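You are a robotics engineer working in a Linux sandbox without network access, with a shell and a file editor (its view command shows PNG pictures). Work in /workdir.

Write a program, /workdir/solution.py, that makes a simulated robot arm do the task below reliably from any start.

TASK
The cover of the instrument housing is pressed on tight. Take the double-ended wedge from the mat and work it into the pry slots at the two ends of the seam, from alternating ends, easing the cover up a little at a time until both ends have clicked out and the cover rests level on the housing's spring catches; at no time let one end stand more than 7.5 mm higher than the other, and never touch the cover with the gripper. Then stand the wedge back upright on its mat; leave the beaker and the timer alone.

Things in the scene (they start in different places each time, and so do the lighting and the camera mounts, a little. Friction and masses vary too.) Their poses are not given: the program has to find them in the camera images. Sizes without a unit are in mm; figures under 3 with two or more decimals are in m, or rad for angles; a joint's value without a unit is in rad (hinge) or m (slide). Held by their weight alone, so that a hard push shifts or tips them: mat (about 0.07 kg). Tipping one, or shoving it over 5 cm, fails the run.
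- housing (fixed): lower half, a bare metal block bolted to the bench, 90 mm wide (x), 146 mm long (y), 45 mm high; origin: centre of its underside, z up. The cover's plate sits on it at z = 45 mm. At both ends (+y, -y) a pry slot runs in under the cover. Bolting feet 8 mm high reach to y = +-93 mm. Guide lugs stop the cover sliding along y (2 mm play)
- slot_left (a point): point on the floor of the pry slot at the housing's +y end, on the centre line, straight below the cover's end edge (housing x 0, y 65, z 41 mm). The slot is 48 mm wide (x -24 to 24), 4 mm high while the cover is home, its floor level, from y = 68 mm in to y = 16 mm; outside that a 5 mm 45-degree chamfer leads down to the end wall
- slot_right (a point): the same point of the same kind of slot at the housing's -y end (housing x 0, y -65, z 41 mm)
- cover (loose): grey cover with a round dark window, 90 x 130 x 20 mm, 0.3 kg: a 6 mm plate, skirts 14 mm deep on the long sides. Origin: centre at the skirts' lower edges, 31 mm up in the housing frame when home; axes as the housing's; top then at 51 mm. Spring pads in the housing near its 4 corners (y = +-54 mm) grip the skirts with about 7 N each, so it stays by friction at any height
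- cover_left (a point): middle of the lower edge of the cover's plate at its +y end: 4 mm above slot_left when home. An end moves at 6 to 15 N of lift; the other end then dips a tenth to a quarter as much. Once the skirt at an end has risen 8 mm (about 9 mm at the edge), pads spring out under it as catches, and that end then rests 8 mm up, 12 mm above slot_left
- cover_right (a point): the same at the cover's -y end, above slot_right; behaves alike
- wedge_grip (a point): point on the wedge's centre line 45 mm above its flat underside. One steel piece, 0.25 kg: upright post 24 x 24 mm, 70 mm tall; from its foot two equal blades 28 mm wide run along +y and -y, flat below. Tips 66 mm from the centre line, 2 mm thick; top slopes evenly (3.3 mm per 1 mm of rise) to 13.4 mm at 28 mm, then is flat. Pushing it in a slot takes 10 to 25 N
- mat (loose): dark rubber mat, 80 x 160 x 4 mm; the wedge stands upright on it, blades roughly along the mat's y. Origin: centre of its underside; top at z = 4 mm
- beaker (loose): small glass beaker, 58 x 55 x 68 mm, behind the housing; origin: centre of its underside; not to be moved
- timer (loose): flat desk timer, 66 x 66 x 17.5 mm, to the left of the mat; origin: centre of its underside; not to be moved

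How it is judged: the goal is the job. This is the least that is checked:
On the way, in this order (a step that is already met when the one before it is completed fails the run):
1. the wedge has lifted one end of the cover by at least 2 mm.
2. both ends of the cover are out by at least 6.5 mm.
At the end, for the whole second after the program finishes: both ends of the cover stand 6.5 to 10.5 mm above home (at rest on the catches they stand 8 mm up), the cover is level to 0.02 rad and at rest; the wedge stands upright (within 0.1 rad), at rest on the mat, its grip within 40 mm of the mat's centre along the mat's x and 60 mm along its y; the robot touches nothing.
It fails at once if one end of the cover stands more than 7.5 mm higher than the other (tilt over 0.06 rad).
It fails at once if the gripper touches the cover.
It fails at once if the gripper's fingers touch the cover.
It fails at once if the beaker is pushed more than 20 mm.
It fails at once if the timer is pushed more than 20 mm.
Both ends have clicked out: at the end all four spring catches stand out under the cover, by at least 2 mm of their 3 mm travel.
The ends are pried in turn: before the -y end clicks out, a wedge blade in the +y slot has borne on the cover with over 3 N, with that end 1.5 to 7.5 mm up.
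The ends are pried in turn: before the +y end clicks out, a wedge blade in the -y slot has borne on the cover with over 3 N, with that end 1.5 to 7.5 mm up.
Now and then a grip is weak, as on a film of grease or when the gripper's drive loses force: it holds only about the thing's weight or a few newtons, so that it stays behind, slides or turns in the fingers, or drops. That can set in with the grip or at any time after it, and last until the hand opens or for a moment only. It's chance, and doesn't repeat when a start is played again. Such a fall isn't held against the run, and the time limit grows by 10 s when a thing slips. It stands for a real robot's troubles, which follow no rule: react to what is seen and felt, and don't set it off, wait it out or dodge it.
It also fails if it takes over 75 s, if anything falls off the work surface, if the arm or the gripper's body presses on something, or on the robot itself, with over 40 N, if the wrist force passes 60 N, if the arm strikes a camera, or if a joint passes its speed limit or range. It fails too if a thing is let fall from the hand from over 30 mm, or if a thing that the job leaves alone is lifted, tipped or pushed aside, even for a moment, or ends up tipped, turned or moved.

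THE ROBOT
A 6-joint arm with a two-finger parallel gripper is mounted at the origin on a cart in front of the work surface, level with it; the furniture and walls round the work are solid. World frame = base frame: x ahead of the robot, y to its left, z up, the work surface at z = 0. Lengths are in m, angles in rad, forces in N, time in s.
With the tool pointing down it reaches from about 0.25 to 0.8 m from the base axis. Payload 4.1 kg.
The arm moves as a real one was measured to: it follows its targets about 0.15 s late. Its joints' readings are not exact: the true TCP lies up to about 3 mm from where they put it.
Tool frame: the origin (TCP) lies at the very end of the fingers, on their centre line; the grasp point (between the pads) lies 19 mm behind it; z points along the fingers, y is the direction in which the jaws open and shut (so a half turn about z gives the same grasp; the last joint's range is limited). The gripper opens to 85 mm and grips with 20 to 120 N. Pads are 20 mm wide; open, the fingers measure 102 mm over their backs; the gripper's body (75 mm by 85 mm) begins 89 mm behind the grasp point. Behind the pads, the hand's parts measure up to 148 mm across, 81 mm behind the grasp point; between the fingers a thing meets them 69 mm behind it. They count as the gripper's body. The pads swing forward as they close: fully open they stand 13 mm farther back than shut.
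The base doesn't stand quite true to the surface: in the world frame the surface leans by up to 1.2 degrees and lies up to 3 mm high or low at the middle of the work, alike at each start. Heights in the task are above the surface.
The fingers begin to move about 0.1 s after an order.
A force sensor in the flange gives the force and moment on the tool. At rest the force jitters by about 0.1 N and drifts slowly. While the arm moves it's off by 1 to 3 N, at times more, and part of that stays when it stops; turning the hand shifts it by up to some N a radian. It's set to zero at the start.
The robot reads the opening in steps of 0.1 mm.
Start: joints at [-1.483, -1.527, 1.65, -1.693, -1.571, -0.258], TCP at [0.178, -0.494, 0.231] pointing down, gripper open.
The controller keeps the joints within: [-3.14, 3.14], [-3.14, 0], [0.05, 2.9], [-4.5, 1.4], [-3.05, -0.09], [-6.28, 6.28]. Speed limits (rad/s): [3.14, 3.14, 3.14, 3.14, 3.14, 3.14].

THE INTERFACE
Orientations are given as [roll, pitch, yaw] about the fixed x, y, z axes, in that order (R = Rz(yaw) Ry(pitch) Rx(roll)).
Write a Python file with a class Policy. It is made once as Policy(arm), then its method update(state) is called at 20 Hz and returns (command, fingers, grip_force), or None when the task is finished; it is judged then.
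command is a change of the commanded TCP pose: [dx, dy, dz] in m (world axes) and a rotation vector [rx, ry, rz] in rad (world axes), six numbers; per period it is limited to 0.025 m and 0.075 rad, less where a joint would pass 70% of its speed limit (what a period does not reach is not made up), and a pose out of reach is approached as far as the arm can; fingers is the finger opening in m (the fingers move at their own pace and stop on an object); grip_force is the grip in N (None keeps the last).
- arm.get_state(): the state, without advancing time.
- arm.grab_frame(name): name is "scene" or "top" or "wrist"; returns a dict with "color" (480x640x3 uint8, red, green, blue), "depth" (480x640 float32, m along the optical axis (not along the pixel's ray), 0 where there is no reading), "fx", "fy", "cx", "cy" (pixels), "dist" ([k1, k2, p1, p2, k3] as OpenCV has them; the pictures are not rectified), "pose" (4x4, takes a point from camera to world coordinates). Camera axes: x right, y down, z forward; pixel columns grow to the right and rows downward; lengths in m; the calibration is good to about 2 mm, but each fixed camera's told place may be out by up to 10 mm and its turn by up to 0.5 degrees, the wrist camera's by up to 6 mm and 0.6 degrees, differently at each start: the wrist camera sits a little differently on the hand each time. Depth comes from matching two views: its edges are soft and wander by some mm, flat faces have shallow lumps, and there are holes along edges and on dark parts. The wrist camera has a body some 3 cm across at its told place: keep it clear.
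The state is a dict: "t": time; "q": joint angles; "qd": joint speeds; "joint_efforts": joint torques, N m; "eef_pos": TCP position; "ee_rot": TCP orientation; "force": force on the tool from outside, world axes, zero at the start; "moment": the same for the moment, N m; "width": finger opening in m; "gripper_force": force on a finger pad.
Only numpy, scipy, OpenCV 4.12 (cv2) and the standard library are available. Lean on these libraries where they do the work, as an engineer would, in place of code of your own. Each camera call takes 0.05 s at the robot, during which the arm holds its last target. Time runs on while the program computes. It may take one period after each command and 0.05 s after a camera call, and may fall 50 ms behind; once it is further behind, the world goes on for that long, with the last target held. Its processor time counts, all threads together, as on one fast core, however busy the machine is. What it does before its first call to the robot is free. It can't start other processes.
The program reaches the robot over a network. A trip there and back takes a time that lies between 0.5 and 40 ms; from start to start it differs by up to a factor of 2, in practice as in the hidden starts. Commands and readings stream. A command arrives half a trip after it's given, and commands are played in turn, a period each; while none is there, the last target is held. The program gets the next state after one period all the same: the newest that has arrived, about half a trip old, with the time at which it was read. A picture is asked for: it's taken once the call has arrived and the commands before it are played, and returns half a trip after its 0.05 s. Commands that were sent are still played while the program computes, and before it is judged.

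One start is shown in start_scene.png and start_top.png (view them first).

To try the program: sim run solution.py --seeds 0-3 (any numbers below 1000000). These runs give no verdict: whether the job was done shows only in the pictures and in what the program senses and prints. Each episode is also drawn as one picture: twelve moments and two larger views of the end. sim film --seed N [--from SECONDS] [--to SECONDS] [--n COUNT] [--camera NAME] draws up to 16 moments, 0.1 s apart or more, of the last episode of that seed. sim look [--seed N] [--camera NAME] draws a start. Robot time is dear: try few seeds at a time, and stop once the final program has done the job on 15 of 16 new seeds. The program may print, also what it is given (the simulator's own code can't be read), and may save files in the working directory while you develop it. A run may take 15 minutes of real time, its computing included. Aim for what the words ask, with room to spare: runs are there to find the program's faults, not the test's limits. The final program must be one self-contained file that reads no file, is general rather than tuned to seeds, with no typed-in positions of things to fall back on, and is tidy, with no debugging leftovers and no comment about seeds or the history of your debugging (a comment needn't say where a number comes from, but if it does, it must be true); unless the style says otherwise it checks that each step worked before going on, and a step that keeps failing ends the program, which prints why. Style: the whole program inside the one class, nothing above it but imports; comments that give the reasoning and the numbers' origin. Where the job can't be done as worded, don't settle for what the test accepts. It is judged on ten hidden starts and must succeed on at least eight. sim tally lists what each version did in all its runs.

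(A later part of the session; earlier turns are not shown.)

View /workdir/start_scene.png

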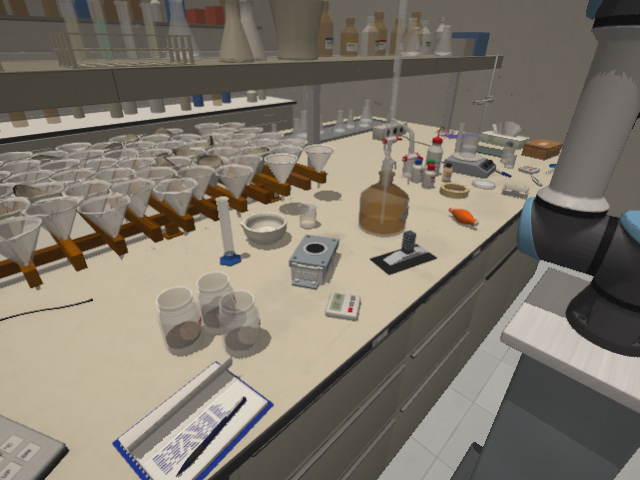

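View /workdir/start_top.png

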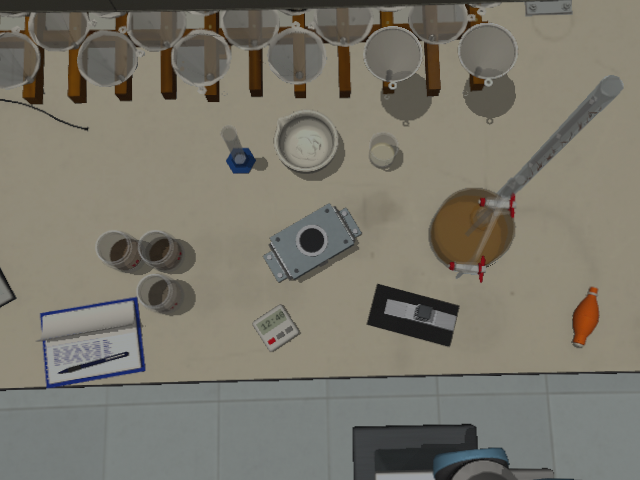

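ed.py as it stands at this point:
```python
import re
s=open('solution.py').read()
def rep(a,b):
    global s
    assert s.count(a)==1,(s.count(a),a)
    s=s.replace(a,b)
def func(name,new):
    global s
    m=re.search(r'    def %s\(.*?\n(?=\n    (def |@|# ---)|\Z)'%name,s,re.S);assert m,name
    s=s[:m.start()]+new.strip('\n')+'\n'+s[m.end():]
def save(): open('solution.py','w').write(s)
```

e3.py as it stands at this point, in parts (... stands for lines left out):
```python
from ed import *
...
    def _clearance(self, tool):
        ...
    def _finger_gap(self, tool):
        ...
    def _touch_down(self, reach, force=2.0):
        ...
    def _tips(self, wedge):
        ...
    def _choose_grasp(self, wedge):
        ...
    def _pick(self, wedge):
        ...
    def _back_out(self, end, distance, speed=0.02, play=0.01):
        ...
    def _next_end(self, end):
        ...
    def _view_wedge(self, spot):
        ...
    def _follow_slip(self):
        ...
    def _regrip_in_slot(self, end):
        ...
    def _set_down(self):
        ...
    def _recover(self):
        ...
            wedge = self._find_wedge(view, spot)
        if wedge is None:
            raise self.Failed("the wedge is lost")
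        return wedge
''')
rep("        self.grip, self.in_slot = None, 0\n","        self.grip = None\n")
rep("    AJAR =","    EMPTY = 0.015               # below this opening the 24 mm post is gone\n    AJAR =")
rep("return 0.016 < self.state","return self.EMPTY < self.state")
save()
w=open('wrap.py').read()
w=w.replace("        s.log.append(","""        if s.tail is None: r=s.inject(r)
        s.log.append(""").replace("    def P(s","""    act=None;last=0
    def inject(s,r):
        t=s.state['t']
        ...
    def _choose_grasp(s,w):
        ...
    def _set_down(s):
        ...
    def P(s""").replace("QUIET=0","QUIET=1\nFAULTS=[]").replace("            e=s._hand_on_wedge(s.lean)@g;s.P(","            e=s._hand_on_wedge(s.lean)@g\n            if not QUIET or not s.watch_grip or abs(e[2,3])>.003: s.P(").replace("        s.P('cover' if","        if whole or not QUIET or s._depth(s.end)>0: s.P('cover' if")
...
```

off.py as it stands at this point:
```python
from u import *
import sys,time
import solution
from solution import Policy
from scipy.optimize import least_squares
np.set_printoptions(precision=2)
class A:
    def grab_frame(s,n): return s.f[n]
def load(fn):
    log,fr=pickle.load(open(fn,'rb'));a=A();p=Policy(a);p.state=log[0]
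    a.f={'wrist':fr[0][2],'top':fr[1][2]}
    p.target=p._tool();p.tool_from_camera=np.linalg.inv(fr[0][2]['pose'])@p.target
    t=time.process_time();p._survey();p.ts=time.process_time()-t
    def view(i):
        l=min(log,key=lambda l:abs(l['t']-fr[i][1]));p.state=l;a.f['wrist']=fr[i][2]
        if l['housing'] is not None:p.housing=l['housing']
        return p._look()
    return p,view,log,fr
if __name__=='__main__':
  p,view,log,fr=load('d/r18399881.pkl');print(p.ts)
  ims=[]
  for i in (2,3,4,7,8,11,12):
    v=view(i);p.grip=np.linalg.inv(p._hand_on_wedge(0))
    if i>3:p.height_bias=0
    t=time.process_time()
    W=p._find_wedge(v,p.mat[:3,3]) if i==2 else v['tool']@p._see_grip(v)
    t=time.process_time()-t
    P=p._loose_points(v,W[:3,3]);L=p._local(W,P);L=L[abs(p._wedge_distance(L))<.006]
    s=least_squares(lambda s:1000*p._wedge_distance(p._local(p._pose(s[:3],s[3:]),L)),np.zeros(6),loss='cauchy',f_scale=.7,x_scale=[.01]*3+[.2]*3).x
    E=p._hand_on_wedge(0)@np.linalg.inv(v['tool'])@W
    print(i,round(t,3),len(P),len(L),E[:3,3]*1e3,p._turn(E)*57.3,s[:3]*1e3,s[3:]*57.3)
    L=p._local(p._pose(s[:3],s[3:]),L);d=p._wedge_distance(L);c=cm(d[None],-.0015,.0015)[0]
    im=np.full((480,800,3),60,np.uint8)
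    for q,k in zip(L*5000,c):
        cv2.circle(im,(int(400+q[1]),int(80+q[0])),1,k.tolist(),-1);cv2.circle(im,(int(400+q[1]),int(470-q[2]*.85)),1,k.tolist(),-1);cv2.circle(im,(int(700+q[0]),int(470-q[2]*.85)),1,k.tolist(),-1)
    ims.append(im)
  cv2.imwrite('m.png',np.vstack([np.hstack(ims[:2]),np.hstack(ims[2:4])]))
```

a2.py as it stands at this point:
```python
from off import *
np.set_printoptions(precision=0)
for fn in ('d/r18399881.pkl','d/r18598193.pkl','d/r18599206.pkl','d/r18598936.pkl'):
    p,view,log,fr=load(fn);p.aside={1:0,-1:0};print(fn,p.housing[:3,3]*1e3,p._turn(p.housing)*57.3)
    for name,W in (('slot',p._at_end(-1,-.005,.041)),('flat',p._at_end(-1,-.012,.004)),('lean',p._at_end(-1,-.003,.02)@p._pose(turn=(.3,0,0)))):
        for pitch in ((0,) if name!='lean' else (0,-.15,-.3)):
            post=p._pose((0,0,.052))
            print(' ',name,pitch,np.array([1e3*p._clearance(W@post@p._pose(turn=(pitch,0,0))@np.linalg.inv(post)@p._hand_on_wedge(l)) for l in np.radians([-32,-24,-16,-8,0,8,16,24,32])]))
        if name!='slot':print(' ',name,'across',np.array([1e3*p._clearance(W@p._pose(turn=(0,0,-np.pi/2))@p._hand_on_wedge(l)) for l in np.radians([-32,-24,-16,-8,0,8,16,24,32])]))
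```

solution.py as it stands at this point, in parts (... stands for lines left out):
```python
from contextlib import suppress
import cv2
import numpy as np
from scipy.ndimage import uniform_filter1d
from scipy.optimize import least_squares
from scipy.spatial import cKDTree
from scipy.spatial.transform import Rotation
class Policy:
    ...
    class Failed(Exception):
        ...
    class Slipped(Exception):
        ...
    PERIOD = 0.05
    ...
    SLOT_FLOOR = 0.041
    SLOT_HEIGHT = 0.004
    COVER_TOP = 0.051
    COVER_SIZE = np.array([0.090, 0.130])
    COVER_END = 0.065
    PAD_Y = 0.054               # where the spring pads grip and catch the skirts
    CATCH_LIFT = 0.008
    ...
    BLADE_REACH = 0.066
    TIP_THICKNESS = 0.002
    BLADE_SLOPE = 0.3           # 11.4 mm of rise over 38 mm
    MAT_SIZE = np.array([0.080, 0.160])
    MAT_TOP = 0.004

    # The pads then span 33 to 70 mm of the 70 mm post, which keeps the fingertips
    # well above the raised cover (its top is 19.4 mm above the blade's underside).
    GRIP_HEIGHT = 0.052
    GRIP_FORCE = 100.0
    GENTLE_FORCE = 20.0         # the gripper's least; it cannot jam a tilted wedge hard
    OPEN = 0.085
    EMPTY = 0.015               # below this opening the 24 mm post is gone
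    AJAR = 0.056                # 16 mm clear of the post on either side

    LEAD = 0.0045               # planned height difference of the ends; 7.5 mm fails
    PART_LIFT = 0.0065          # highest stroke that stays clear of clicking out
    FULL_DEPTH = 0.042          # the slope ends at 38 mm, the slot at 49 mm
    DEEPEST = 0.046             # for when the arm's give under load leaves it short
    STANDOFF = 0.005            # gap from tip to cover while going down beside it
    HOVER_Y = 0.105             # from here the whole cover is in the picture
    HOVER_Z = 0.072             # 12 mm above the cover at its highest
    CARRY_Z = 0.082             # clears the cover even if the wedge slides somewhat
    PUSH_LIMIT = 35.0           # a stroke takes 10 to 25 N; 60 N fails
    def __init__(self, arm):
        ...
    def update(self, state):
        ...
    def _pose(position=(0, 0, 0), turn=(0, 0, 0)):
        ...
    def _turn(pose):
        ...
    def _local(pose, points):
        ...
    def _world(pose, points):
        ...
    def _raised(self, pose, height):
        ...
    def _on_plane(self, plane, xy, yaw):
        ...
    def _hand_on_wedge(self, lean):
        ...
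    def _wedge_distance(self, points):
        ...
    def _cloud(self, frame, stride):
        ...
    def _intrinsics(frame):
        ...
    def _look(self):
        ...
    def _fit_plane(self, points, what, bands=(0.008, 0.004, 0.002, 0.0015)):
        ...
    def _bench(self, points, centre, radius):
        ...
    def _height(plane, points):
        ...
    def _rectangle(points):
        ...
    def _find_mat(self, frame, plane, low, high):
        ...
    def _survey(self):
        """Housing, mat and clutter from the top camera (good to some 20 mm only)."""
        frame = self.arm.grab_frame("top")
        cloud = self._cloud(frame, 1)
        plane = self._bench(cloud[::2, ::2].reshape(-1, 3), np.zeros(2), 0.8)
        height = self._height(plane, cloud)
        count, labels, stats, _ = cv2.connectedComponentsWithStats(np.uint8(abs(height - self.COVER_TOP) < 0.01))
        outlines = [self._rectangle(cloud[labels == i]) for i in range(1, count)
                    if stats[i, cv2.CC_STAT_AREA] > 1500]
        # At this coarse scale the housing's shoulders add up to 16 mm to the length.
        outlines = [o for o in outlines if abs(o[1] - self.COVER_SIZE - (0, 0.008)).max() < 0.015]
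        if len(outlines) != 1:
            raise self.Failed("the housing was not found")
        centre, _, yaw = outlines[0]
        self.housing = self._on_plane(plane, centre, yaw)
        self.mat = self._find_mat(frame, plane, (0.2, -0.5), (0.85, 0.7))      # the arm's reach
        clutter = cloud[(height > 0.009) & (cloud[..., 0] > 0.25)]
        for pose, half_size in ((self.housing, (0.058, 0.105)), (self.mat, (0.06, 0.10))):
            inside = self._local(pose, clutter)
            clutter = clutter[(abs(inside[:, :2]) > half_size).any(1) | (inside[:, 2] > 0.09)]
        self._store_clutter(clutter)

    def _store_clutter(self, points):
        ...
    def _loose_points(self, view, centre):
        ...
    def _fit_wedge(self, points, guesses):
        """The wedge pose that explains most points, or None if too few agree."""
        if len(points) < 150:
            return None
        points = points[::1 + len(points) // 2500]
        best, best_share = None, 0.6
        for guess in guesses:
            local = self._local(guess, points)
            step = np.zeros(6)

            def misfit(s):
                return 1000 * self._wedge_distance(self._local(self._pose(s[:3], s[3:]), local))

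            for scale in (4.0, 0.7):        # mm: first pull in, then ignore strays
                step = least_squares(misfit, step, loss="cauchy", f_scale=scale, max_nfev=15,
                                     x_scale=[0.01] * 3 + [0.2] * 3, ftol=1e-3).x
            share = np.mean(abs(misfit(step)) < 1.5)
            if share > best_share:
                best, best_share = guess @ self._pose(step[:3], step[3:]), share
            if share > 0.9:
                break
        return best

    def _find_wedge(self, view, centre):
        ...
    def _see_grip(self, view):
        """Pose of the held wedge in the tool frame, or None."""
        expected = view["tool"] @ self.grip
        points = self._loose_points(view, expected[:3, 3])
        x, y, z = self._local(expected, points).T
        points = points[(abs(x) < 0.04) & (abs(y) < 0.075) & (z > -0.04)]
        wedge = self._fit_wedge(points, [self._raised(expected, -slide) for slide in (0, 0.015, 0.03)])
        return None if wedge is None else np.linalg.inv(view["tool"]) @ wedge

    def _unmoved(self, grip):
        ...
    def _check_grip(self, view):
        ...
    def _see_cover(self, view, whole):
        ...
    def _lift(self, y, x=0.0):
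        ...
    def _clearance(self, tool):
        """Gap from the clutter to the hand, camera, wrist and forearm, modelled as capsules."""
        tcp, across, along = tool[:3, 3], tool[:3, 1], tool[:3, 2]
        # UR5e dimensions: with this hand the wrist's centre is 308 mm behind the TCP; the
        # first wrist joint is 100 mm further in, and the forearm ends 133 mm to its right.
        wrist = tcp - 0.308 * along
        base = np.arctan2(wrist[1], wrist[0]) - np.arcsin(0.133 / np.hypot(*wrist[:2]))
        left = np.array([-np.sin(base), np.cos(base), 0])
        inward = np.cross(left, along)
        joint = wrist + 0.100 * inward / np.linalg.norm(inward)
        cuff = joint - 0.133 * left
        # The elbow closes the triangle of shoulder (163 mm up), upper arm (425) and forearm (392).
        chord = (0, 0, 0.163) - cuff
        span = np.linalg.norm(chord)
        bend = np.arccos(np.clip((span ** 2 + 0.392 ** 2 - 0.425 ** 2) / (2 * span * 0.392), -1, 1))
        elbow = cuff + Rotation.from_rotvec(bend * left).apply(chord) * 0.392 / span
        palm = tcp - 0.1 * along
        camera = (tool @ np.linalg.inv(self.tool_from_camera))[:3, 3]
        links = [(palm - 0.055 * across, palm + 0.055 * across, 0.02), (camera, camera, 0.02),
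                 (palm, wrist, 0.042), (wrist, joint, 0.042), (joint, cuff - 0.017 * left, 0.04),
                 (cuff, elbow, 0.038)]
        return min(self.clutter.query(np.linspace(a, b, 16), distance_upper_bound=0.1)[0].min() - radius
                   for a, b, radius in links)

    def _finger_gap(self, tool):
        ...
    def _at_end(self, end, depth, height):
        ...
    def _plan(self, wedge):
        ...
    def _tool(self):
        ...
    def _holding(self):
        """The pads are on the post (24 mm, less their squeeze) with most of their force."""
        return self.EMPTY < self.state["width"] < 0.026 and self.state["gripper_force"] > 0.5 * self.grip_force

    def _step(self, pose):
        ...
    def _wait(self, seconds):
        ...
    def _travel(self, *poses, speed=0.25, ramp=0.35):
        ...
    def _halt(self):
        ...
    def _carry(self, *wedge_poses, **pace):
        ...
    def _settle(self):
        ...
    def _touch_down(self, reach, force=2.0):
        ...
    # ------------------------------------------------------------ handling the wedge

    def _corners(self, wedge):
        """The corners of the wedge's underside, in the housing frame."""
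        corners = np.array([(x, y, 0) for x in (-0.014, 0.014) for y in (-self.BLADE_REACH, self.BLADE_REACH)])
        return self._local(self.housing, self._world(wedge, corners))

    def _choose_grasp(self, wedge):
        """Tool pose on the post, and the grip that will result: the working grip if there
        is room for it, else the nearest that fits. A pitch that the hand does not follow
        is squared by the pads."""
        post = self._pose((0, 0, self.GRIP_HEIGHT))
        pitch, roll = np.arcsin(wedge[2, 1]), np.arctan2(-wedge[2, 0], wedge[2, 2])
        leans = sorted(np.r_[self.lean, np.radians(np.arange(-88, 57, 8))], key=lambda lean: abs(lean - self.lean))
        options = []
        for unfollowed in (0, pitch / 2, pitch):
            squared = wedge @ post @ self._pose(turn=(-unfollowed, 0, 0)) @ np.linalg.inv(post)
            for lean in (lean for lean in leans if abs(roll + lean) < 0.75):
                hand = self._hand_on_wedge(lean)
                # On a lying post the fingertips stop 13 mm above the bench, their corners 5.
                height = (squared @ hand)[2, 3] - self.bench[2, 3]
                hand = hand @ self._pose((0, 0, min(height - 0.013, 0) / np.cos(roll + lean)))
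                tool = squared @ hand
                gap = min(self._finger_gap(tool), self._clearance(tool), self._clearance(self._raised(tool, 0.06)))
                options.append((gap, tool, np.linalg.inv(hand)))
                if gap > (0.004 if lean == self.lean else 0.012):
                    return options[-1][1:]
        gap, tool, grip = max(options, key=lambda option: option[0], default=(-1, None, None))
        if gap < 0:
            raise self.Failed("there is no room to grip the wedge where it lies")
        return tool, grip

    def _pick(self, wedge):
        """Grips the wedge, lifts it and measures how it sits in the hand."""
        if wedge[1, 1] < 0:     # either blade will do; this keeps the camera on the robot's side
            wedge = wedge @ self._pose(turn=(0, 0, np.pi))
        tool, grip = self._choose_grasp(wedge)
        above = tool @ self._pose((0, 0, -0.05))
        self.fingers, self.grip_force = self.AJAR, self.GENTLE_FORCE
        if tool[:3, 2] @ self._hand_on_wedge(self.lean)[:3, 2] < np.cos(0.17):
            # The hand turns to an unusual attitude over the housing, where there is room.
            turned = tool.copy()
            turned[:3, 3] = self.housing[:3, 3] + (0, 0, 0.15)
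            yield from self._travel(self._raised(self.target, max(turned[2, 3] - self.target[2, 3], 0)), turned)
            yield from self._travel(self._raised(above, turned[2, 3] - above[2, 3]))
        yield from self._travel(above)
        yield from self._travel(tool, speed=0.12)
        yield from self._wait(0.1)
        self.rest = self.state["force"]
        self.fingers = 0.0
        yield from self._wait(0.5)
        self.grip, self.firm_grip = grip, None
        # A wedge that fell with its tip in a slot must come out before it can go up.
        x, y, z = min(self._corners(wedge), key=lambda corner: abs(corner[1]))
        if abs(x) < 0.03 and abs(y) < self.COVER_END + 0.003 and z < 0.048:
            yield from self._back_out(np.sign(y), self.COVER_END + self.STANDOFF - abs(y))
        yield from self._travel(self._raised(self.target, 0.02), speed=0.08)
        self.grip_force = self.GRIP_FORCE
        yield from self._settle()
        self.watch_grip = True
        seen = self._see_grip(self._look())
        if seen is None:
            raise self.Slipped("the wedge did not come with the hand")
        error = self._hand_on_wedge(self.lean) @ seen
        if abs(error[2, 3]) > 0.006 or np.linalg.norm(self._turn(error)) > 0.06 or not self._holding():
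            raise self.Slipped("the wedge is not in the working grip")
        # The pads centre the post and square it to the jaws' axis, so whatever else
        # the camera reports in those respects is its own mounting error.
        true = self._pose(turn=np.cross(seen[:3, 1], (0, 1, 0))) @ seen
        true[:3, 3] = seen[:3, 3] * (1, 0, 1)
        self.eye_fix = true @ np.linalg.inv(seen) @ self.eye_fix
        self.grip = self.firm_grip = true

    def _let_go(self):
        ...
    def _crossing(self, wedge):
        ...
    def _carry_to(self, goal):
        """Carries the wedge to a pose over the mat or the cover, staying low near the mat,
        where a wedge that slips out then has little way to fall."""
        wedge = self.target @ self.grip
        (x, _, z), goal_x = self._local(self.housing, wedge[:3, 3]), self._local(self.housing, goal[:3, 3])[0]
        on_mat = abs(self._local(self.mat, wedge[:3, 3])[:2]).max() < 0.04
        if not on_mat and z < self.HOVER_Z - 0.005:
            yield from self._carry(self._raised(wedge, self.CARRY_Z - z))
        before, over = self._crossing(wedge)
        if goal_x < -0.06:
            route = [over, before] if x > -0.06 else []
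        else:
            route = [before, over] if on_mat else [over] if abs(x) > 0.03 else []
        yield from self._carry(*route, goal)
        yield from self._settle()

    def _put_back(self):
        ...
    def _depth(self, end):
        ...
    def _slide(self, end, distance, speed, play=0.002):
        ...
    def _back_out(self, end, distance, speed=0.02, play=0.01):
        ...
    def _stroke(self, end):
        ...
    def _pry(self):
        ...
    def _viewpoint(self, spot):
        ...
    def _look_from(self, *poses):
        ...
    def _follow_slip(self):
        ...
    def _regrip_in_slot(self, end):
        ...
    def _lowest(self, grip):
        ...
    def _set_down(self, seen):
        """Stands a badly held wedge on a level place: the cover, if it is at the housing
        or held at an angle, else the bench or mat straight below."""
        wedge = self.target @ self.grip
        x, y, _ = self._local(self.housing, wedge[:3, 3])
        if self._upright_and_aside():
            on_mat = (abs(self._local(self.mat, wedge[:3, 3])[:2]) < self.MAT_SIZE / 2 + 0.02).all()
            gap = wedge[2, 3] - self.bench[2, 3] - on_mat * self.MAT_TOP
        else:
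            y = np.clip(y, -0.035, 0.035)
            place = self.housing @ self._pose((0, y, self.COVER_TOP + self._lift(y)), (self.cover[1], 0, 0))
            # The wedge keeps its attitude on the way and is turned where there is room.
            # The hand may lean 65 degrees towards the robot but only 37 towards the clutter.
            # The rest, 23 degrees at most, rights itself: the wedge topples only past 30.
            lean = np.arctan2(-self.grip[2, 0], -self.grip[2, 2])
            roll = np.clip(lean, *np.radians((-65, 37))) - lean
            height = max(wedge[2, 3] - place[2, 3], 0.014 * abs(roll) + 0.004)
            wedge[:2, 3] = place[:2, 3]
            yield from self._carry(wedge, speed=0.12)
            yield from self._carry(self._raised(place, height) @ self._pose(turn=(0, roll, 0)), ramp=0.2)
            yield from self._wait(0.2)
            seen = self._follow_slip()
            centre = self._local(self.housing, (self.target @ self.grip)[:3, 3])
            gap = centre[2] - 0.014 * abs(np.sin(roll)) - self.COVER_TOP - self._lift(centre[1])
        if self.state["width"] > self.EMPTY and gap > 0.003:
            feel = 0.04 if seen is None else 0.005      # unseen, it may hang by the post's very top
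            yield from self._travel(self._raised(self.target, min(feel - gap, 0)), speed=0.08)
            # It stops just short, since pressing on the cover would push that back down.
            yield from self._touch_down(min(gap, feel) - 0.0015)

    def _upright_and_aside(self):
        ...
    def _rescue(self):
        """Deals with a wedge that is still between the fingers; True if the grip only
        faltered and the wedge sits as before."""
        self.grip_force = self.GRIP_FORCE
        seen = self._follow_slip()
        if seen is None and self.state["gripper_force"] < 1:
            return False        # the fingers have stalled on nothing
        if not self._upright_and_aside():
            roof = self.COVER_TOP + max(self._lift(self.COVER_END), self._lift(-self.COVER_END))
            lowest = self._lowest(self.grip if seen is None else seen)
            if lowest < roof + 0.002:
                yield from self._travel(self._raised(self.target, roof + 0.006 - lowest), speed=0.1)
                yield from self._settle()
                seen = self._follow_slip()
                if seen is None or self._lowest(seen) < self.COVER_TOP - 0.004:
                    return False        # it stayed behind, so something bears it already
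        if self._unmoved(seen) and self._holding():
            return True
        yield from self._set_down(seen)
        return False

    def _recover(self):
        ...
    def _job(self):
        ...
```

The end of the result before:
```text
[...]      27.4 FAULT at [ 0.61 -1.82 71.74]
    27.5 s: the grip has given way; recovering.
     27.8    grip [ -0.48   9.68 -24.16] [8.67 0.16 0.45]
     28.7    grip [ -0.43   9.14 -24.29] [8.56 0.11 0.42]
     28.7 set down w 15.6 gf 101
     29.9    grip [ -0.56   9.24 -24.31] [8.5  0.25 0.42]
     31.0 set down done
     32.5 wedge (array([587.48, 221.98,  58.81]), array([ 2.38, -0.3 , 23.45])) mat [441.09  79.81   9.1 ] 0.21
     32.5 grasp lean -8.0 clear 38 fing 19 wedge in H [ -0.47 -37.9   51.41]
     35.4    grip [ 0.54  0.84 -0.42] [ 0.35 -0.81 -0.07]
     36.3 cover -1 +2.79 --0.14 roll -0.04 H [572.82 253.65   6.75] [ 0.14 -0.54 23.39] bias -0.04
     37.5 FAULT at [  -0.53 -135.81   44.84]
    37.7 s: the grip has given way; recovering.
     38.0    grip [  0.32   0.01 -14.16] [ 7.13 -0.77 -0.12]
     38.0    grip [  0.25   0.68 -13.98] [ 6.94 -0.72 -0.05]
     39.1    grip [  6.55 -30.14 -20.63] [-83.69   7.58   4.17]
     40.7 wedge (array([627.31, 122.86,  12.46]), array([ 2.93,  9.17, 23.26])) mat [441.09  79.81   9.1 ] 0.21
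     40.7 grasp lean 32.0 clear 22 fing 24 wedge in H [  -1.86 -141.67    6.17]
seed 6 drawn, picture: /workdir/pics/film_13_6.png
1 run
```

```bash
cd /workdir; python3 - <<'E'
from off import *
out=[]
for fn in sorted(glob.glob('d/s*')):
  st,fr=pickle.load(open(fn,'rb'))
  im=np.full((700,800,3),255,np.uint8)
  for k in range(0,800,50): cv2.line(im,(0,699-k),(800,699-k),(200,200,200));cv2.line(im,(k,0),(k,900),(200,200,200));cv2.putText(im,'%.2f'%(.3+k/1000),(k,12),0,.4,(0,0,255));cv2.putText(im,'%.2f'%(k/1000),(0,699-k),0,.4,(0,0,255))
  for n,c in (('top',(255,0,0)),('scene',(0,0,0))):
    f=fr[n];d=f['depth'];b=np.ones((3,3),np.uint8);sp=cv2.dilate(d,b)-cv2.erode(np.where(d>0,d,np.float32(9)),b)
    if n=='scene':f['depth']=np.where(sp<.025*d,d,0)
    P=cloud(f).reshape(-1,3);Q=P[(P[:,1]>-.1)&(P[:,1]<.55)&(P[:,2]>.02)]
    u=((Q[:,0]-.3)*1000).astype(int);v=699-(Q[:,2]*1000).astype(int);m=(u>=0)&(u<800)&(v>=0)&(v<700);im[v[m],u[m]]=c
  out.append(im)
cv2.imwrite('m.png',np.hstack(out))
E
sim film --seed 6 --from 41.8 --to 42.6 --n 4
```

View /workdir/m.png

```text
picture: /workdir/pics/part_1_6.png
```

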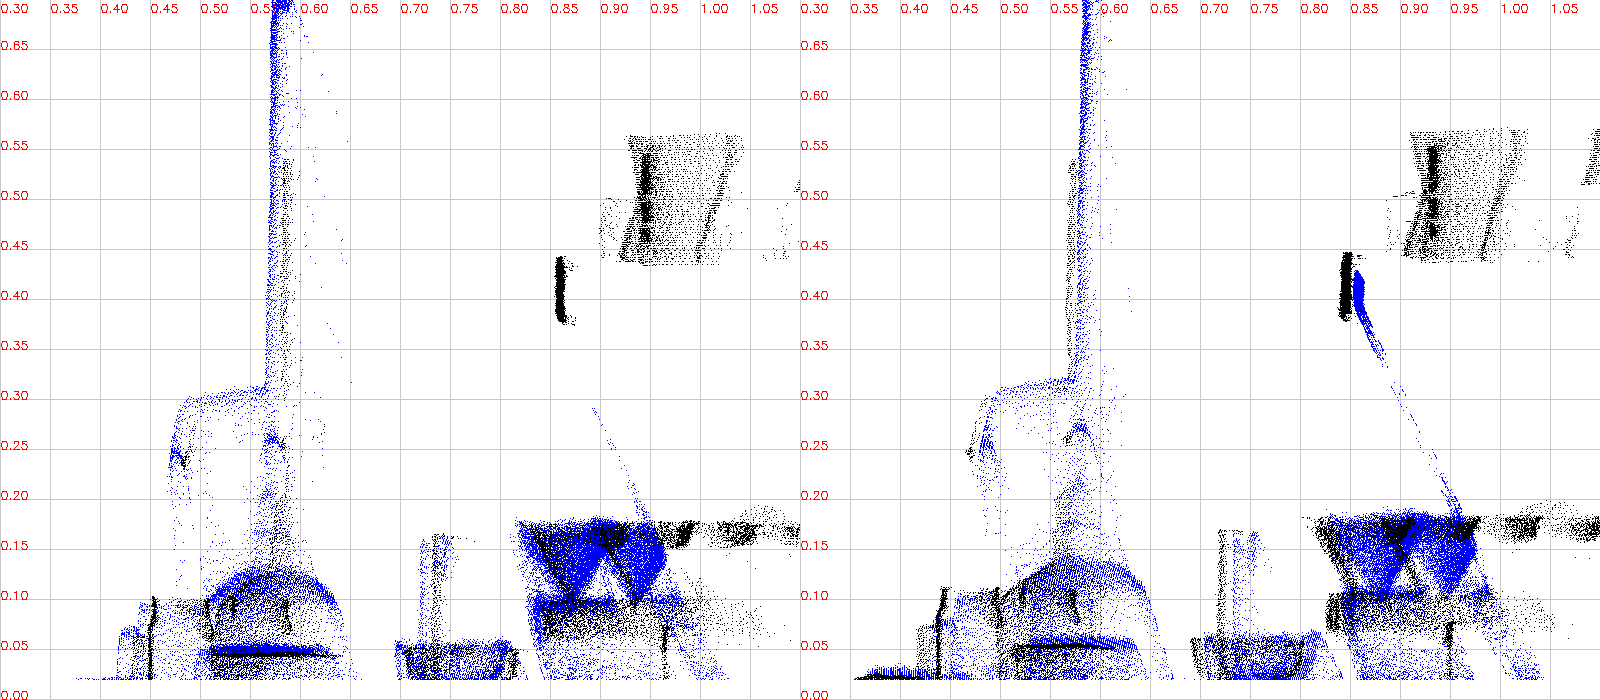

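```bash
cd /workdir; cat > e6.py <<'E'
from ed import *
rep("""        self._store_clutter(clutter)

""","""        # Shelves overhang the bench at the edge of that picture; the side view adds them.
        high = self._cloud(self.arm.grab_frame("scene"), 3).reshape(-1, 3)
        high = high[(high[:, 2] > 0.3) & (high[:, 0] > 0.25) & (np.linalg.norm(high, axis=1) < 1.2)]
        known = cKDTree(clutter[clutter[:, 2] > 0.25]).query(high)[0] < 0.04
        self._store_clutter(np.vstack([clutter, high[~known]]))

""")
rep("(palm, wrist, 0.042), (wrist, joint","(palm, wrist - 0.02 * along, 0.042), (wrist, joint")
rep("np.arange(-88, 57, 8)","np.arange(-88, 49, 8)")
rep("abs(roll + lean) < 0.75","abs(roll + lean) < 0.87")
rep("but only 37 towards","but only 30 towards")
rep("(-65, 37)","(-65, 30)")
rep("""gap = min(self._finger_gap(tool), self._clearance(tool), self._clearance(self._raised(tool, 0.06)))
""","""visited = (*self._approach(tool), tool, self._raised(tool, 0.06))
                gap = min(self._finger_gap(tool), *map(self._clearance, visited))
""")
rep("""    def _choose_grasp(self, wedge):""",'''    def _approach(self, tool):
        """Tool poses on the way to a grasp; the last is 50 mm back along the fingers."""
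        above = tool @ self._pose((0, 0, -0.05))
        if tool[:3, 2] @ self._hand_on_wedge(self.lean)[:3, 2] > np.cos(0.17):
            return [above]
        # The hand turns to an unusual attitude over the housing, where there is room,
        # and crosses from there above both the cover and the post.
        turned = tool.copy()
        turned[:3, 3] = self.housing[:3, 3] + (-0.04, 0, 0.15)
        return [turned, self._raised(above, max(0.02, self.housing[2, 3] + 0.085 - above[2, 3])), above]

    def _choose_grasp(self, wedge):''')
import ed
a=ed.s.index("        above = tool @ self._pose((0, 0, -0.05))\n        self.fingers");b=ed.s.index("        yield from self._travel(tool, speed=0.12)")
ed.s=ed.s[:a]+"""        self.fingers, self.grip_force = self.AJAR, self.GENTLE_FORCE
        for pose in self._approach(tool):
            yield from self._travel(pose)
"""+ed.s[b:]
rep("""            if share > best_share:
""","""            if np.linalg.norm(step[3:]) > 0.7:      # it has taken a blade for the post
                continue
            if share > best_share:
""")
rep("(z > -0.04)]","(z > -0.06)]")
rep("(0, 0.015, 0.03)]","(0, 0.015, 0.03, 0.045)]")
rep("""        if seen is None and self.state["gripper_force"] < 1:
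            return False        # the fingers have stalled on nothing
""","""        # Fingers that have lost their drive may stand still although the post has left them.
        if self.state["gripper_force"] < 1 and (seen is None or self._world(seen, np.array([0, 0, 0.070]))[2] > 0):
            return False
""")
rep("EMPTY = 0.015 ","EMPTY = 0.008 ")
rep("""            centre = self._local(self.housing, (self.target @ self.grip)[:3, 3])
            gap = centre[2] - 0.014 * abs(np.sin(roll)) - self.COVER_TOP - self._lift(centre[1])
""","""            corners = self._corners(self.target @ (self.grip if seen is None else seen))
            gap = min(z - self.COVER_TOP - self._lift(y) for _, y, z in corners)
""")
rep("""            gap = wedge[2, 3] - self.bench[2, 3] - on_mat * self.MAT_TOP
""","""            lowest = self._lowest(self.grip if seen is None else seen) + self.housing[2, 3]
            gap = lowest - self.bench[2, 3] - on_mat * self.MAT_TOP
""")
rep("self._lowest(self.grip if seen is None else seen) + self.housing[2, 3]\n            gap = lowest - self.bench[2, 3] - on_mat","self._lowest(self.grip if seen is None else seen)\n            gap = lowest - self._local(self.housing, self.bench[:3, 3])[2] - on_mat")
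rep("return self.EMPTY < self.state","return 0.016 < self.state")
save()
w=open('off.py').read()
w=w.replace("a.f={'wrist':fr[0][2],'top':fr[1][2]}","a.f={'wrist':fr[0][2],'top':fr[1][2],'scene':[f for n,t,f in fr if n=='scene'][0]}")
open('off.py','w').write(w)
E
python3 e6.py; python3 - <<'E'
from off import *
np.set_printoptions(precision=0)
for fn in ('d/r18399881.pkl','d/r18598193.pkl','d/r18599206.pkl','d/r18598936.pkl','d/r19384080.pkl'):
    p,view,log,fr=load(fn);p.aside={1:0,-1:0};p.bench=p.housing;p._plan(p.mat);print(fn,p.housing[:3,3]*1e3,p._turn(p.housing)*57.3,np.degrees(p.lean),p.aside)
    for end in (-1,1):
      for name,W in (('flat',p._at_end(end,-.012,.004)),('flatroll',p._at_end(end,-.012,.006)@p._pose(turn=(0,.16,0))),('lean',p._at_end(end,-.003,.02)@p._pose(turn=(-end*.3,0,0))),('lie+',p._at_end(end,-.012,.014)@p._pose(turn=(0,1.6,0))),('lie-',p._at_end(end,-.012,.014)@p._pose(turn=(0,-1.6,0)))):
        try:
            t0=time.time();t,g=p._choose_grasp(W);print('  ',end,name,round(np.degrees(np.arctan2(-g[2,0],-g[2,2]))),np.array([1e3*p._clearance(q) for q in (*p._approach(t),t)]),round(time.time()-t0,2))
        except Exception as e:print('  ',end,name,e)
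E
```

```text
d/r18399881.pkl [583. 251.   6.] [ 1. -0. 15.] 16.0 {1: 0, -1: 0}
   -1 flat there is no room to grip the wedge where it lies
   -1 flatroll there is no room to grip the wedge where it lies
   -1 lean there is no room to grip the wedge where it lies
   -1 lie+ there is no room to grip the wedge where it lies
   -1 lie- there is no room to grip the wedge where it lies
   1 flat there is no room to grip the wedge where it lies
   1 flatroll there is no room to grip the wedge where it lies
   1 lean -48 [28. 22. 23.  4.] 0.11
   1 lie+ there is no room to grip the wedge where it lies
   1 lie- there is no room to grip the wedge where it lies
d/r18598193.pkl [567. 304.  -1.] [ 1. -0. 36.] 12.000000000000002 {1: 0, -1: -0.003}
   -1 flat there is no room to grip the wedge where it lies
   -1 flatroll there is no room to grip the wedge where it lies
   -1 lean there is no room to grip the wedge where it lies
   -1 lie+ there is no room to grip the wedge where it lies
   -1 lie- there is no room to grip the wedge where it lies
   1 flat 12 [60. 44.] 0.0
   1 flatroll 12 [28. 50. 47. 34.] 0.0
   1 lean 12 [58. inf 62. 28.] 0.0
   1 lie+ -80 [39. 14.] 0.01
   1 lie- there is no room to grip the wedge where it lies
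d/r18599206.pkl [571. 255.   9.] [ 1. -0. 17.] 16.0 {1: 0, -1: 0}
   -1 flat there is no room to grip the wedge where it lies
   -1 flatroll there is no room to grip the wedge where it lies
   -1 lean there is no room to grip the wedge where it lies
   -1 lie+ there is no room to grip the wedge where it lies
   -1 lie- there is no room to grip the wedge where it lies
   1 flat there is no room to grip the wedge where it lies
   1 flatroll there is no room to grip the wedge where it lies
   1 lean 16 [10. 23. 20. 16.] 0.0
   1 lie+ there is no room to grip the wedge where it lies
   1 lie- there is no room to grip the wedge where it lies
d/r18598936.pkl [558. 242.   8.] [ 0. -0. 28.] 12.000000000000002 {1: 0, -1: 0}
   -1 flat there is no room to grip the wedge where it lies
   -1 flatroll there is no room to grip the wedge where it lies
   -1 lean there is no room to grip the wedge where it lies
   -1 lie+ there is no room to grip the wedge where it lies
   -1 lie- there is no room to grip the wedge where it lies
   1 flat 12 [28.  9.] 0.0
   1 flatroll 8 [26. 13.] 0.01
   1 lean 12 [15. 59. 54. 39.] 0.0
   1 lie+ -80 [16.  5.] 0.04
   1 lie- there is no room to grip the wedge where it lies
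d/r19384080.pkl [572. 252.   8.] [ 0. -0. 23.] 16.0 {1: 0, -1: 0}
   -1 flat there is no room to grip the wedge where it lies
   -1 flatroll there is no room to grip the wedge where it lies
   -1 lean there is no room to grip the wedge where it lies
   -1 lie+ there is no room to grip the wedge where it lies
   -1 lie- there is no room to grip the wedge where it lies
   1 flat 16 [29. 23.] 0.0
   1 flatroll 16 [12. 18. 17. 17.] 0.0
   1 lean 16 [33. 62. 59. 38.] 0.0
   1 lie+ -80 [22. 18.] 0.01
   1 lie- there is no room to grip the wedge where it lies
```

```bash
cd /workdir; sed -i "s/'scene':\[f for n,t,f in fr if n=='scene'\]\[0\]/'scene':fr[2][2] if fr[2][0]=='scene' else pickle.load(open(sorted(glob.glob('d\/s*'))[1],'rb'))[1]['scene']/" off.py; cat > a3.py <<'E'
from off import *
np.set_printoptions(precision=0)
for fn in ('d/r18399881.pkl','d/r18598193.pkl','d/r18599206.pkl','d/r18598936.pkl','d/r19384080.pkl'):
    p,view,log,fr=load(fn);p.aside={1:0,-1:0};p.bench=p.housing;p._plan(p.mat);print(fn,p.housing[:3,3]*1e3,p._turn(p.housing)*57.3,np.degrees(p.lean),p.aside)
    for end in (-1,1):
      for name,W in (('flat',p._at_end(end,-.012,.004)),('flatroll',p._at_end(end,-.012,.006)@p._pose(turn=(0,.16,0))),('lean',p._at_end(end,-.003,.02)@p._pose(turn=(-end*.3,0,0))),('lie+',p._at_end(end,-.012,.014)@p._pose(turn=(0,1.6,0))),('lie-',p._at_end(end,-.012,.014)@p._pose(turn=(0,-1.6,0)))):
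        W=W if name!='lean' else p._at_end(end,-.003,.02)@p._pose(turn=(-end*.3,0,0))
        try:
            t0=time.time();t,g=p._choose_grasp(W);print('  ',end,name,round(np.degrees(np.arctan2(-g[2,0],-g[2,2]))),np.array([1e3*p._clearance(q) for q in (*p._approach(t),t)]),round(time.time()-t0,2))
        except Exception as e:print('  ',end,name,e)
E
python3 a3.py
```

```text
d/r18399881.pkl [583. 251.   6.] [ 1. -0. 15.] 0.0 {1: 0, -1: 0}
   -1 flat -16 [inf 18. 15. 11.] 0.14
   -1 flatroll -32 [inf 13. 14. 11.] 0.13
   -1 lean 0 [15.  8.] 0.06
   -1 lie+ -72 [inf  9.  8.  4.] 0.06
   -1 lie- there is no room to grip the wedge where it lies
   1 flat 0 [inf 64.] 0.0
   1 flatroll 0 [inf 57.] 0.0
   1 lean 0 [inf inf 67. 41.] 0.0
   1 lie+ -64 [inf 33. 22. 22.] 0.01
   1 lie- 48 [inf inf 53. 20.] 0.0
d/r18598193.pkl [567. 304.  -1.] [ 1. -0. 36.] -8.0 {1: 0, -1: -0.003}
   -1 flat 8 [inf 36. 37. 30.] 0.01
   -1 flatroll -8 [13. 11.] 0.0
   -1 lean 16 [inf 28. 28. 29.] 0.07
   -1 lie+ -80 [inf 47. 48. 12.] 0.02
   -1 lie- there is no room to grip the wedge where it lies
   1 flat -8 [inf 63.] 0.0
   1 flatroll -8 [inf 50.] 0.0
   1 lean -8 [inf inf inf 48.] 0.0
   1 lie+ -80 [inf 57. 39. 14.] 0.02
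   1 lie- 48 [inf inf inf 19.] 0.01
d/r18599206.pkl [571. 255.   9.] [ 1. -0. 17.] 0.0 {1: 0, -1: 0}
   -1 flat -16 [inf 17. 12. 12.] 0.02
   -1 flatroll 24 [inf 13. 19. 13.] 0.03
   -1 lean 0 [22. 10.] 0.07
   -1 lie+ -72 [inf 15. 15. 12.] 0.04
   -1 lie- there is no room to grip the wedge where it lies
   1 flat 0 [inf 63.] 0.0
   1 flatroll 0 [inf 59.] 0.0
   1 lean 0 [inf inf 65. 36.] 0.0
   1 lie+ -56 [inf 37. 24. 24.] 0.01
   1 lie- 48 [inf inf 54. 16.] 0.01
d/r18598936.pkl [558. 242.   8.] [ 0. -0. 28.] 0.0 {1: 0, -1: 0}
   -1 flat 24 [inf 33. 33. 25.] 0.03
   -1 flatroll 16 [inf 37. 37. 29.] 0.02
   -1 lean 0 [14.  5.] 0.1
   -1 lie+ -72 [inf 26. 30. 19.] 0.02
   -1 lie- there is no room to grip the wedge where it lies
   1 flat 0 [inf 76.] 0.0
   1 flatroll 0 [inf 67.] 0.0
   1 lean 0 [inf inf 78. 54.] 0.01
   1 lie+ -56 [inf 58. 32. 12.] 0.01
   1 lie- 48 [inf inf inf 31.] 0.0
d/r19384080.pkl [572. 252.   8.] [ 0. -0. 23.] -8.0 {1: 0, -1: 0}
   -1 flat 24 [inf 23. 22. 16.] 0.03
   -1 flatroll 16 [inf 26. 25. 21.] 0.03
   -1 lean 24 [inf 21. 19. 13.] 0.14
   -1 lie+ -72 [inf 14. 18. 17.] 0.02
   -1 lie- there is no room to grip the wedge where it lies
   1 flat -8 [inf 68.] 0.0
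   1 flatroll -8 [inf 67.] 0.0
   1 lean -8 [inf inf 71. 42.] 0.01
   1 lie+ -48 [inf 26. 26. 22.] 0.01
   1 lie- 48 [inf inf 57. 19.] 0.0
```

```bash
cd /workdir; python3 - <<'E'
from ed import *
rep("""            yield from self._carry(self._raised(wedge, self.CARRY_Z - z))
""","""            level = wedge @ self._pose(turn=(-np.arcsin(wedge[2, 1]), 0, 0))
            yield from self._carry(self._raised(level, self.CARRY_Z - z))
""")
save()
E
cat > f1.txt <<'E'
FAULTS=[(lambda s,x,y,z,v: s.in_slot==-1 and y<-133 and z<45, 99,.04)]
E
cat > f2.txt <<'E'
FAULTS=[(lambda s,x,y,z,v: x<-120 and z>58, 99,.0245)]
E
cat > f3.txt <<'E'
FAULTS=[(lambda s,x,y,z,v: s.in_slot==1 and y>125 and z<45 and v[1]>.5, 99,.0245),(lambda s,x,y,z,v: s.opened and x<-20, 99,.0245)]
E
for i in 1 2 3; do cat solution.py wrap.py f$i.txt > dev$i.py; done; sim run dev1.py --seeds 6; sim run dev2.py --seeds 7;  sim run dev3.py --seeds 8
```

```text
seed 6: ran (68.19 s, 0.99 s of it while the program computed)
  peaks (forces smoothed over 0.04 s; joint_speed as a share of its limit): {'wrist_N': 30.82, 'joint_speed': 0.57}
  printed:
      4.5 cover 1 +0.10 --0.10 roll 0.11 H [573.77 256.67   7.92] [ 0.17 -0.39 23.89] bias -0.02
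      6.0 wedge (array([432.83,  90.76,   8.94]), array([ 0.5 , -0.27, 22.37])) mat [441.39  78.26   9.12] 0.21
      6.0 lean -8.0 {1: 0, -1: 0} clear [30.82 28.25 21.01 47.  ]
      6.0 grasp lean -8.0 clear 31 fing 134 wedge in H [-196.04  -94.61    2.57]
      9.3    grip [ 0.64  0.72 -0.88] [-0.44 -0.8  -0.12]
     11.5 cover 1 +-0.10 -0.05 roll 0.06 H [573.2  257.84   8.04] [ 0.69 -0.49 23.7 ] bias -0.02
     14.9   in   1 +1.86 --0.01 roll -0.04 H [573.2  257.84   8.07] [ 0.64 -0.52 23.69] depth 18.8
     15.6   in   1 +3.67 --0.07 roll -0.08 H [573.2  257.84   8.07] [ 0.64 -0.53 23.69] depth 24.6
     18.9 cover -1 +3.57 --0.14 roll -0.06 H [572.1  254.69   7.65] [ 0.65 -0.44 23.68] bias -0.02
     20.1 FAULT at [  -0.53 -135.8    44.84]
    20.2 s: the grip has given way; recovering.
     20.5    grip [  0.46   1.49 -14.04] [ 7.84 -1.12  0.16]
     20.5    grip [  0.48   1.08 -14.09] [ 8.   -1.3  -0.05]
     21.7    grip [ -0.81   0.23 -65.98] [16.11 -0.3   0.34]
     23.3 wedge (array([625.07, 129.62,  23.9 ]), array([16.36,  3.1 , 23.55])) mat [441.39  78.26   9.12] 0.21
     23.3 grasp lean 24.0 clear 11 fing 29 wedge in H [  -1.53 -135.65   17.63]
     28.1    grip [33.89  2.29 -0.3 ] [  1.07 -33.01   0.2 ]
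    28.1 s: the wedge is not in the working grip; recovering.
     28.4    grip [33.92  1.04 -0.29] [  1.55 -33.08   0.33]
     29.5    grip [34.72  1.9   0.17] [  1.47 -33.3   -0.58]
     29.5 set down w 18.1 gf 105
     31.3    grip [34.82  1.82  0.29] [  1.53 -32.8   -0.77]
     32.3 set down done
     33.8 wedge (array([586.67, 222.16,  58.74]), array([ 2.06, -0.25, 22.16])) mat [441.39  78.26   9.12] 0.21
     33.8 grasp lean -8.0 clear 39 fing 20 wedge in H [  0.83 -34.95  51.52]
     37.0    grip [-0.76 -0.48 -0.84] [ 0.27 -1.64  0.96]
     38.0 cover -1 +2.97 --0.12 roll 0.01 H [574.   255.44   7.17] [ 0.39 -0.47 22.63] bias -0.02
     41.8   in   -1 +2.42 -4.15 roll -0.01 H [574.   255.44   7.16] [ 0.41 -0.48 22.63] depth 26.5
     42.5   in   -1 +2.17 -5.91 roll -0.06 H [574.   255.44   7.2 ] [ 0.42 -0.49 22.62] depth 32.5
     46.0 cover 1 +1.98 -5.82 roll -0.15 H [571.5  257.96   8.5 ] [ 0.4  -0.57 22.76] bias -0.02
     50.5   in   1 +9.51 -4.82 roll -0.36 H [571.5  257.96   8.46] [ 0.4  -0.57 22.75] depth 42.0
     54.2 cover -1 +8.45 -4.74 roll -0.38 H [574.32 255.28   7.22] [ 0.37 -0.47 22.36] bias -0.02
     58.8   in   -1 +7.95 -8.79 roll -0.06 H [574.32 255.28   7.24] [ 0.39 -0.49 22.36] depth 42.0
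     61.7 cover -1 +7.94 -7.96 roll -0.01 H [573.58 257.83   7.2 ] [ 0.4  -0.5  22.61] bias -0.02
     66.5 wedge (array([440.75,  77.17,   8.73]), array([ 0.57, -0.11, 12.48])) mat [441.39  78.26   8.9 ] 0.21
    Done: the cover rests on its catches and the wedge stands on the mat.
    d/r19674710.pkl
seed 6 drawn, picture: /workdir/pics/film_14_6.png
1 run
seed 7: stopped at 12.12 s: the force at the wrist passed 60 N (12.12 s, 1.68 s of it while the program computed)
  peaks (forces smoothed over 0.04 s; joint_speed as a share of its limit): {'wrist_N': 60.43, 'joint_speed': 0.57}
  printed:
      5.3 cover 1 +-0.05 -0.05 roll 0.01 H [577.15 287.25   5.18] [ 0.45 -0.62 20.14] bias 0.05
      6.8 wedge (array([441.48,  99.87,   6.05]), array([ 0.12, -0.52, -4.99])) mat [444.6   99.7    6.22] -0.1
      6.8 lean 0.0 {1: 0, -1: 0} clear [37.57 34.26 17.92 20.16]
      6.8 grasp lean -0.0 clear 38 fing 119 wedge in H [-191.86 -129.2     3.9 ]
      9.9    grip [-0.16 -1.68 -0.81] [ 0.61 -0.41  0.38]
     10.6 FAULT at [-136.05  -75.7    58.47]
    10.8 s: the grip has given way; recovering.
     11.1    grip [  2.59 -34.78 -10.92] [-0.59 -1.5   0.49]
     11.1 set down w 24.5 gf 0
    12.1 s: the wedge has run into something; recovering.
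seed 7 drawn, picture: /workdir/pics/film_15_7.png
1 run
seed 8: ran (76.57 s, 1.12 s of it while the program computed)
  peaks (forces smoothed over 0.04 s; joint_speed as a share of its limit): {'wrist_N': 36.04, 'joint_speed': 0.58}
  printed:
      4.8 cover 1 +0.09 --0.09 roll 0.01 H [567.18 293.25   5.04] [ 0.65 -0.56 32.77] bias 0.01
      6.3 wedge (array([427.89,  92.04,   5.69]), array([  1.18,   0.14, -11.09])) mat [432.22 100.52   5.95] -0.16
      6.3 lean -4.0 {1: 0, -1: 0} clear [47.49 51.07 17.62 20.29]
      6.3 grasp lean -4.0 clear 47 fing 141 wedge in H [-226.01  -93.77    4.2 ]
      9.4    grip [  0.67  -2.2  -17.45] [ 0.13 -1.78 -0.37]
    9.4 s: the wedge is not in the working grip; recovering.
      9.8    grip [  0.59  -2.07 -17.44] [ 0.11 -1.76 -0.27]
      9.8 set down w 20.7 gf 52
      9.8 set down done
     11.3 wedge (array([427.22,  90.1 ,   5.57]), array([  0.81,   0.05, -11.4 ])) mat [432.22 100.52   5.95] -0.16
     11.3 grasp lean -4.0 clear 48 fing 143 wedge in H [-227.63  -95.04    3.95]
     14.1    grip [ 0.54 -2.05 -0.73] [ 0.08 -0.67 -0.34]
     16.6 cover 1 +0.07 -0.03 roll 0.07 H [567.32 296.1    5.1 ] [ 0.63 -0.47 33.12] bias 0.01
     20.1   in   1 +2.11 -0.01 roll -0.02 H [567.32 296.1    5.19] [ 0.6  -0.46 33.12] depth 18.8
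     20.7   in   1 +3.70 -0.01 roll 0.02 H [567.32 296.1    5.17] [ 0.6  -0.47 33.12] depth 23.9
     21.4 FAULT at [ -0.22 125.64  41.19]
    21.6 s: the grip has given way; recovering.
     21.9    grip [ 0.37 -1.54 -3.76] [-0.79 -0.65  0.19]
     23.2       slide 10.3 False [-1.  0.  0.] [ 0. 28. 23.] z 41.39
     24.5    grip [-1.03 -1.63 -5.05] [-1.02  0.41 -0.19]
     25.5    grip [-0.87 -1.36 -5.7 ] [-1.01  0.42 -0.15]
     25.5 set down w 19.1 gf 103
     27.2    grip [ -0.31  -0.4  -12.64] [ 0.21 -0.69 -0.29]
     27.2 set down done
     28.8 wedge (array([547.64, 325.58,  58.32]), array([ 1.83, -0.01, 32.93])) mat [432.22 100.52   5.95] -0.16
     28.8 grasp lean -4.0 clear inf fing 21 wedge in H [ 0.17 35.89 53.05]
     31.5    grip [ 0.61 -0.68 -0.75] [ 0.08 -0.82 -0.06]
     32.8 cover -1 +2.60 -0.04 roll 0.12 H [566.58 294.51   4.71] [ 0.55 -0.43 33.02] bias 0.01
     36.6   in   -1 +2.03 -4.19 roll 0.02 H [566.58 294.51   4.73] [ 0.59 -0.39 33.02] depth 25.7
     37.2   in   -1 +1.82 -5.66 roll 0.01 H [566.58 294.51   4.74] [ 0.59 -0.39 33.02] depth 30.6
     40.7 cover 1 +1.75 -5.49 roll -0.03 H [566.2  298.04   5.24] [ 0.56 -0.46 33.32] bias 0.01
     44.6   in   1 +4.73 -5.05 roll -0.09 H [566.2  298.04   5.32] [ 0.53 -0.5  33.32] depth 28.4
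     45.2   in   1 +6.56 -4.83 roll -0.11 H [566.2  298.04   5.31] [ 0.52 -0.51 33.32] depth 34.2
     48.8 cover -1 +6.29 -4.80 roll -0.07 H [566.55 295.04   4.75] [ 0.55 -0.43 32.76] bias 0.01
     53.3   in   -1 +5.78 -9.50 roll -0.09 H [566.55 295.04   4.74] [ 0.56 -0.4  32.76] depth 42.0
     57.1 cover 1 +5.79 -8.39 roll -0.13 H [566.96 297.5    5.24] [ 0.57 -0.47 32.96] bias 0.01
     61.6   in   1 +9.04 -7.98 roll -0.02 H [566.96 297.5    5.25] [ 0.57 -0.49 32.95] depth 42.0
     64.5 cover 1 +8.08 -8.01 roll 0.01 H [568.1  295.44   5.21] [ 0.56 -0.49 33.72] bias 0.01
     65.3 FAULT at [-21.68  46.88  80.75]
    65.4 s: the grip has given way; recovering.
     65.7    grip [  3.59  -5.91 -56.34] [ 2.95 -0.83  3.18]
     67.3 wedge (array([478.03, 270.96,  13.93]), array([ 9.27,  2.18, 32.18])) mat [432.22 100.52   5.95] -0.16
     67.3 grasp lean -4.0 clear 56 fing 27 wedge in H [-88.42  29.69   9.72]
     71.2    grip [ 0.33 -0.12 -0.89] [-0.13 -0.81  0.18]
    d/r19897062.pkl
seed 8 drawn, picture: /workdir/pics/film_16_8.png
1 run
```

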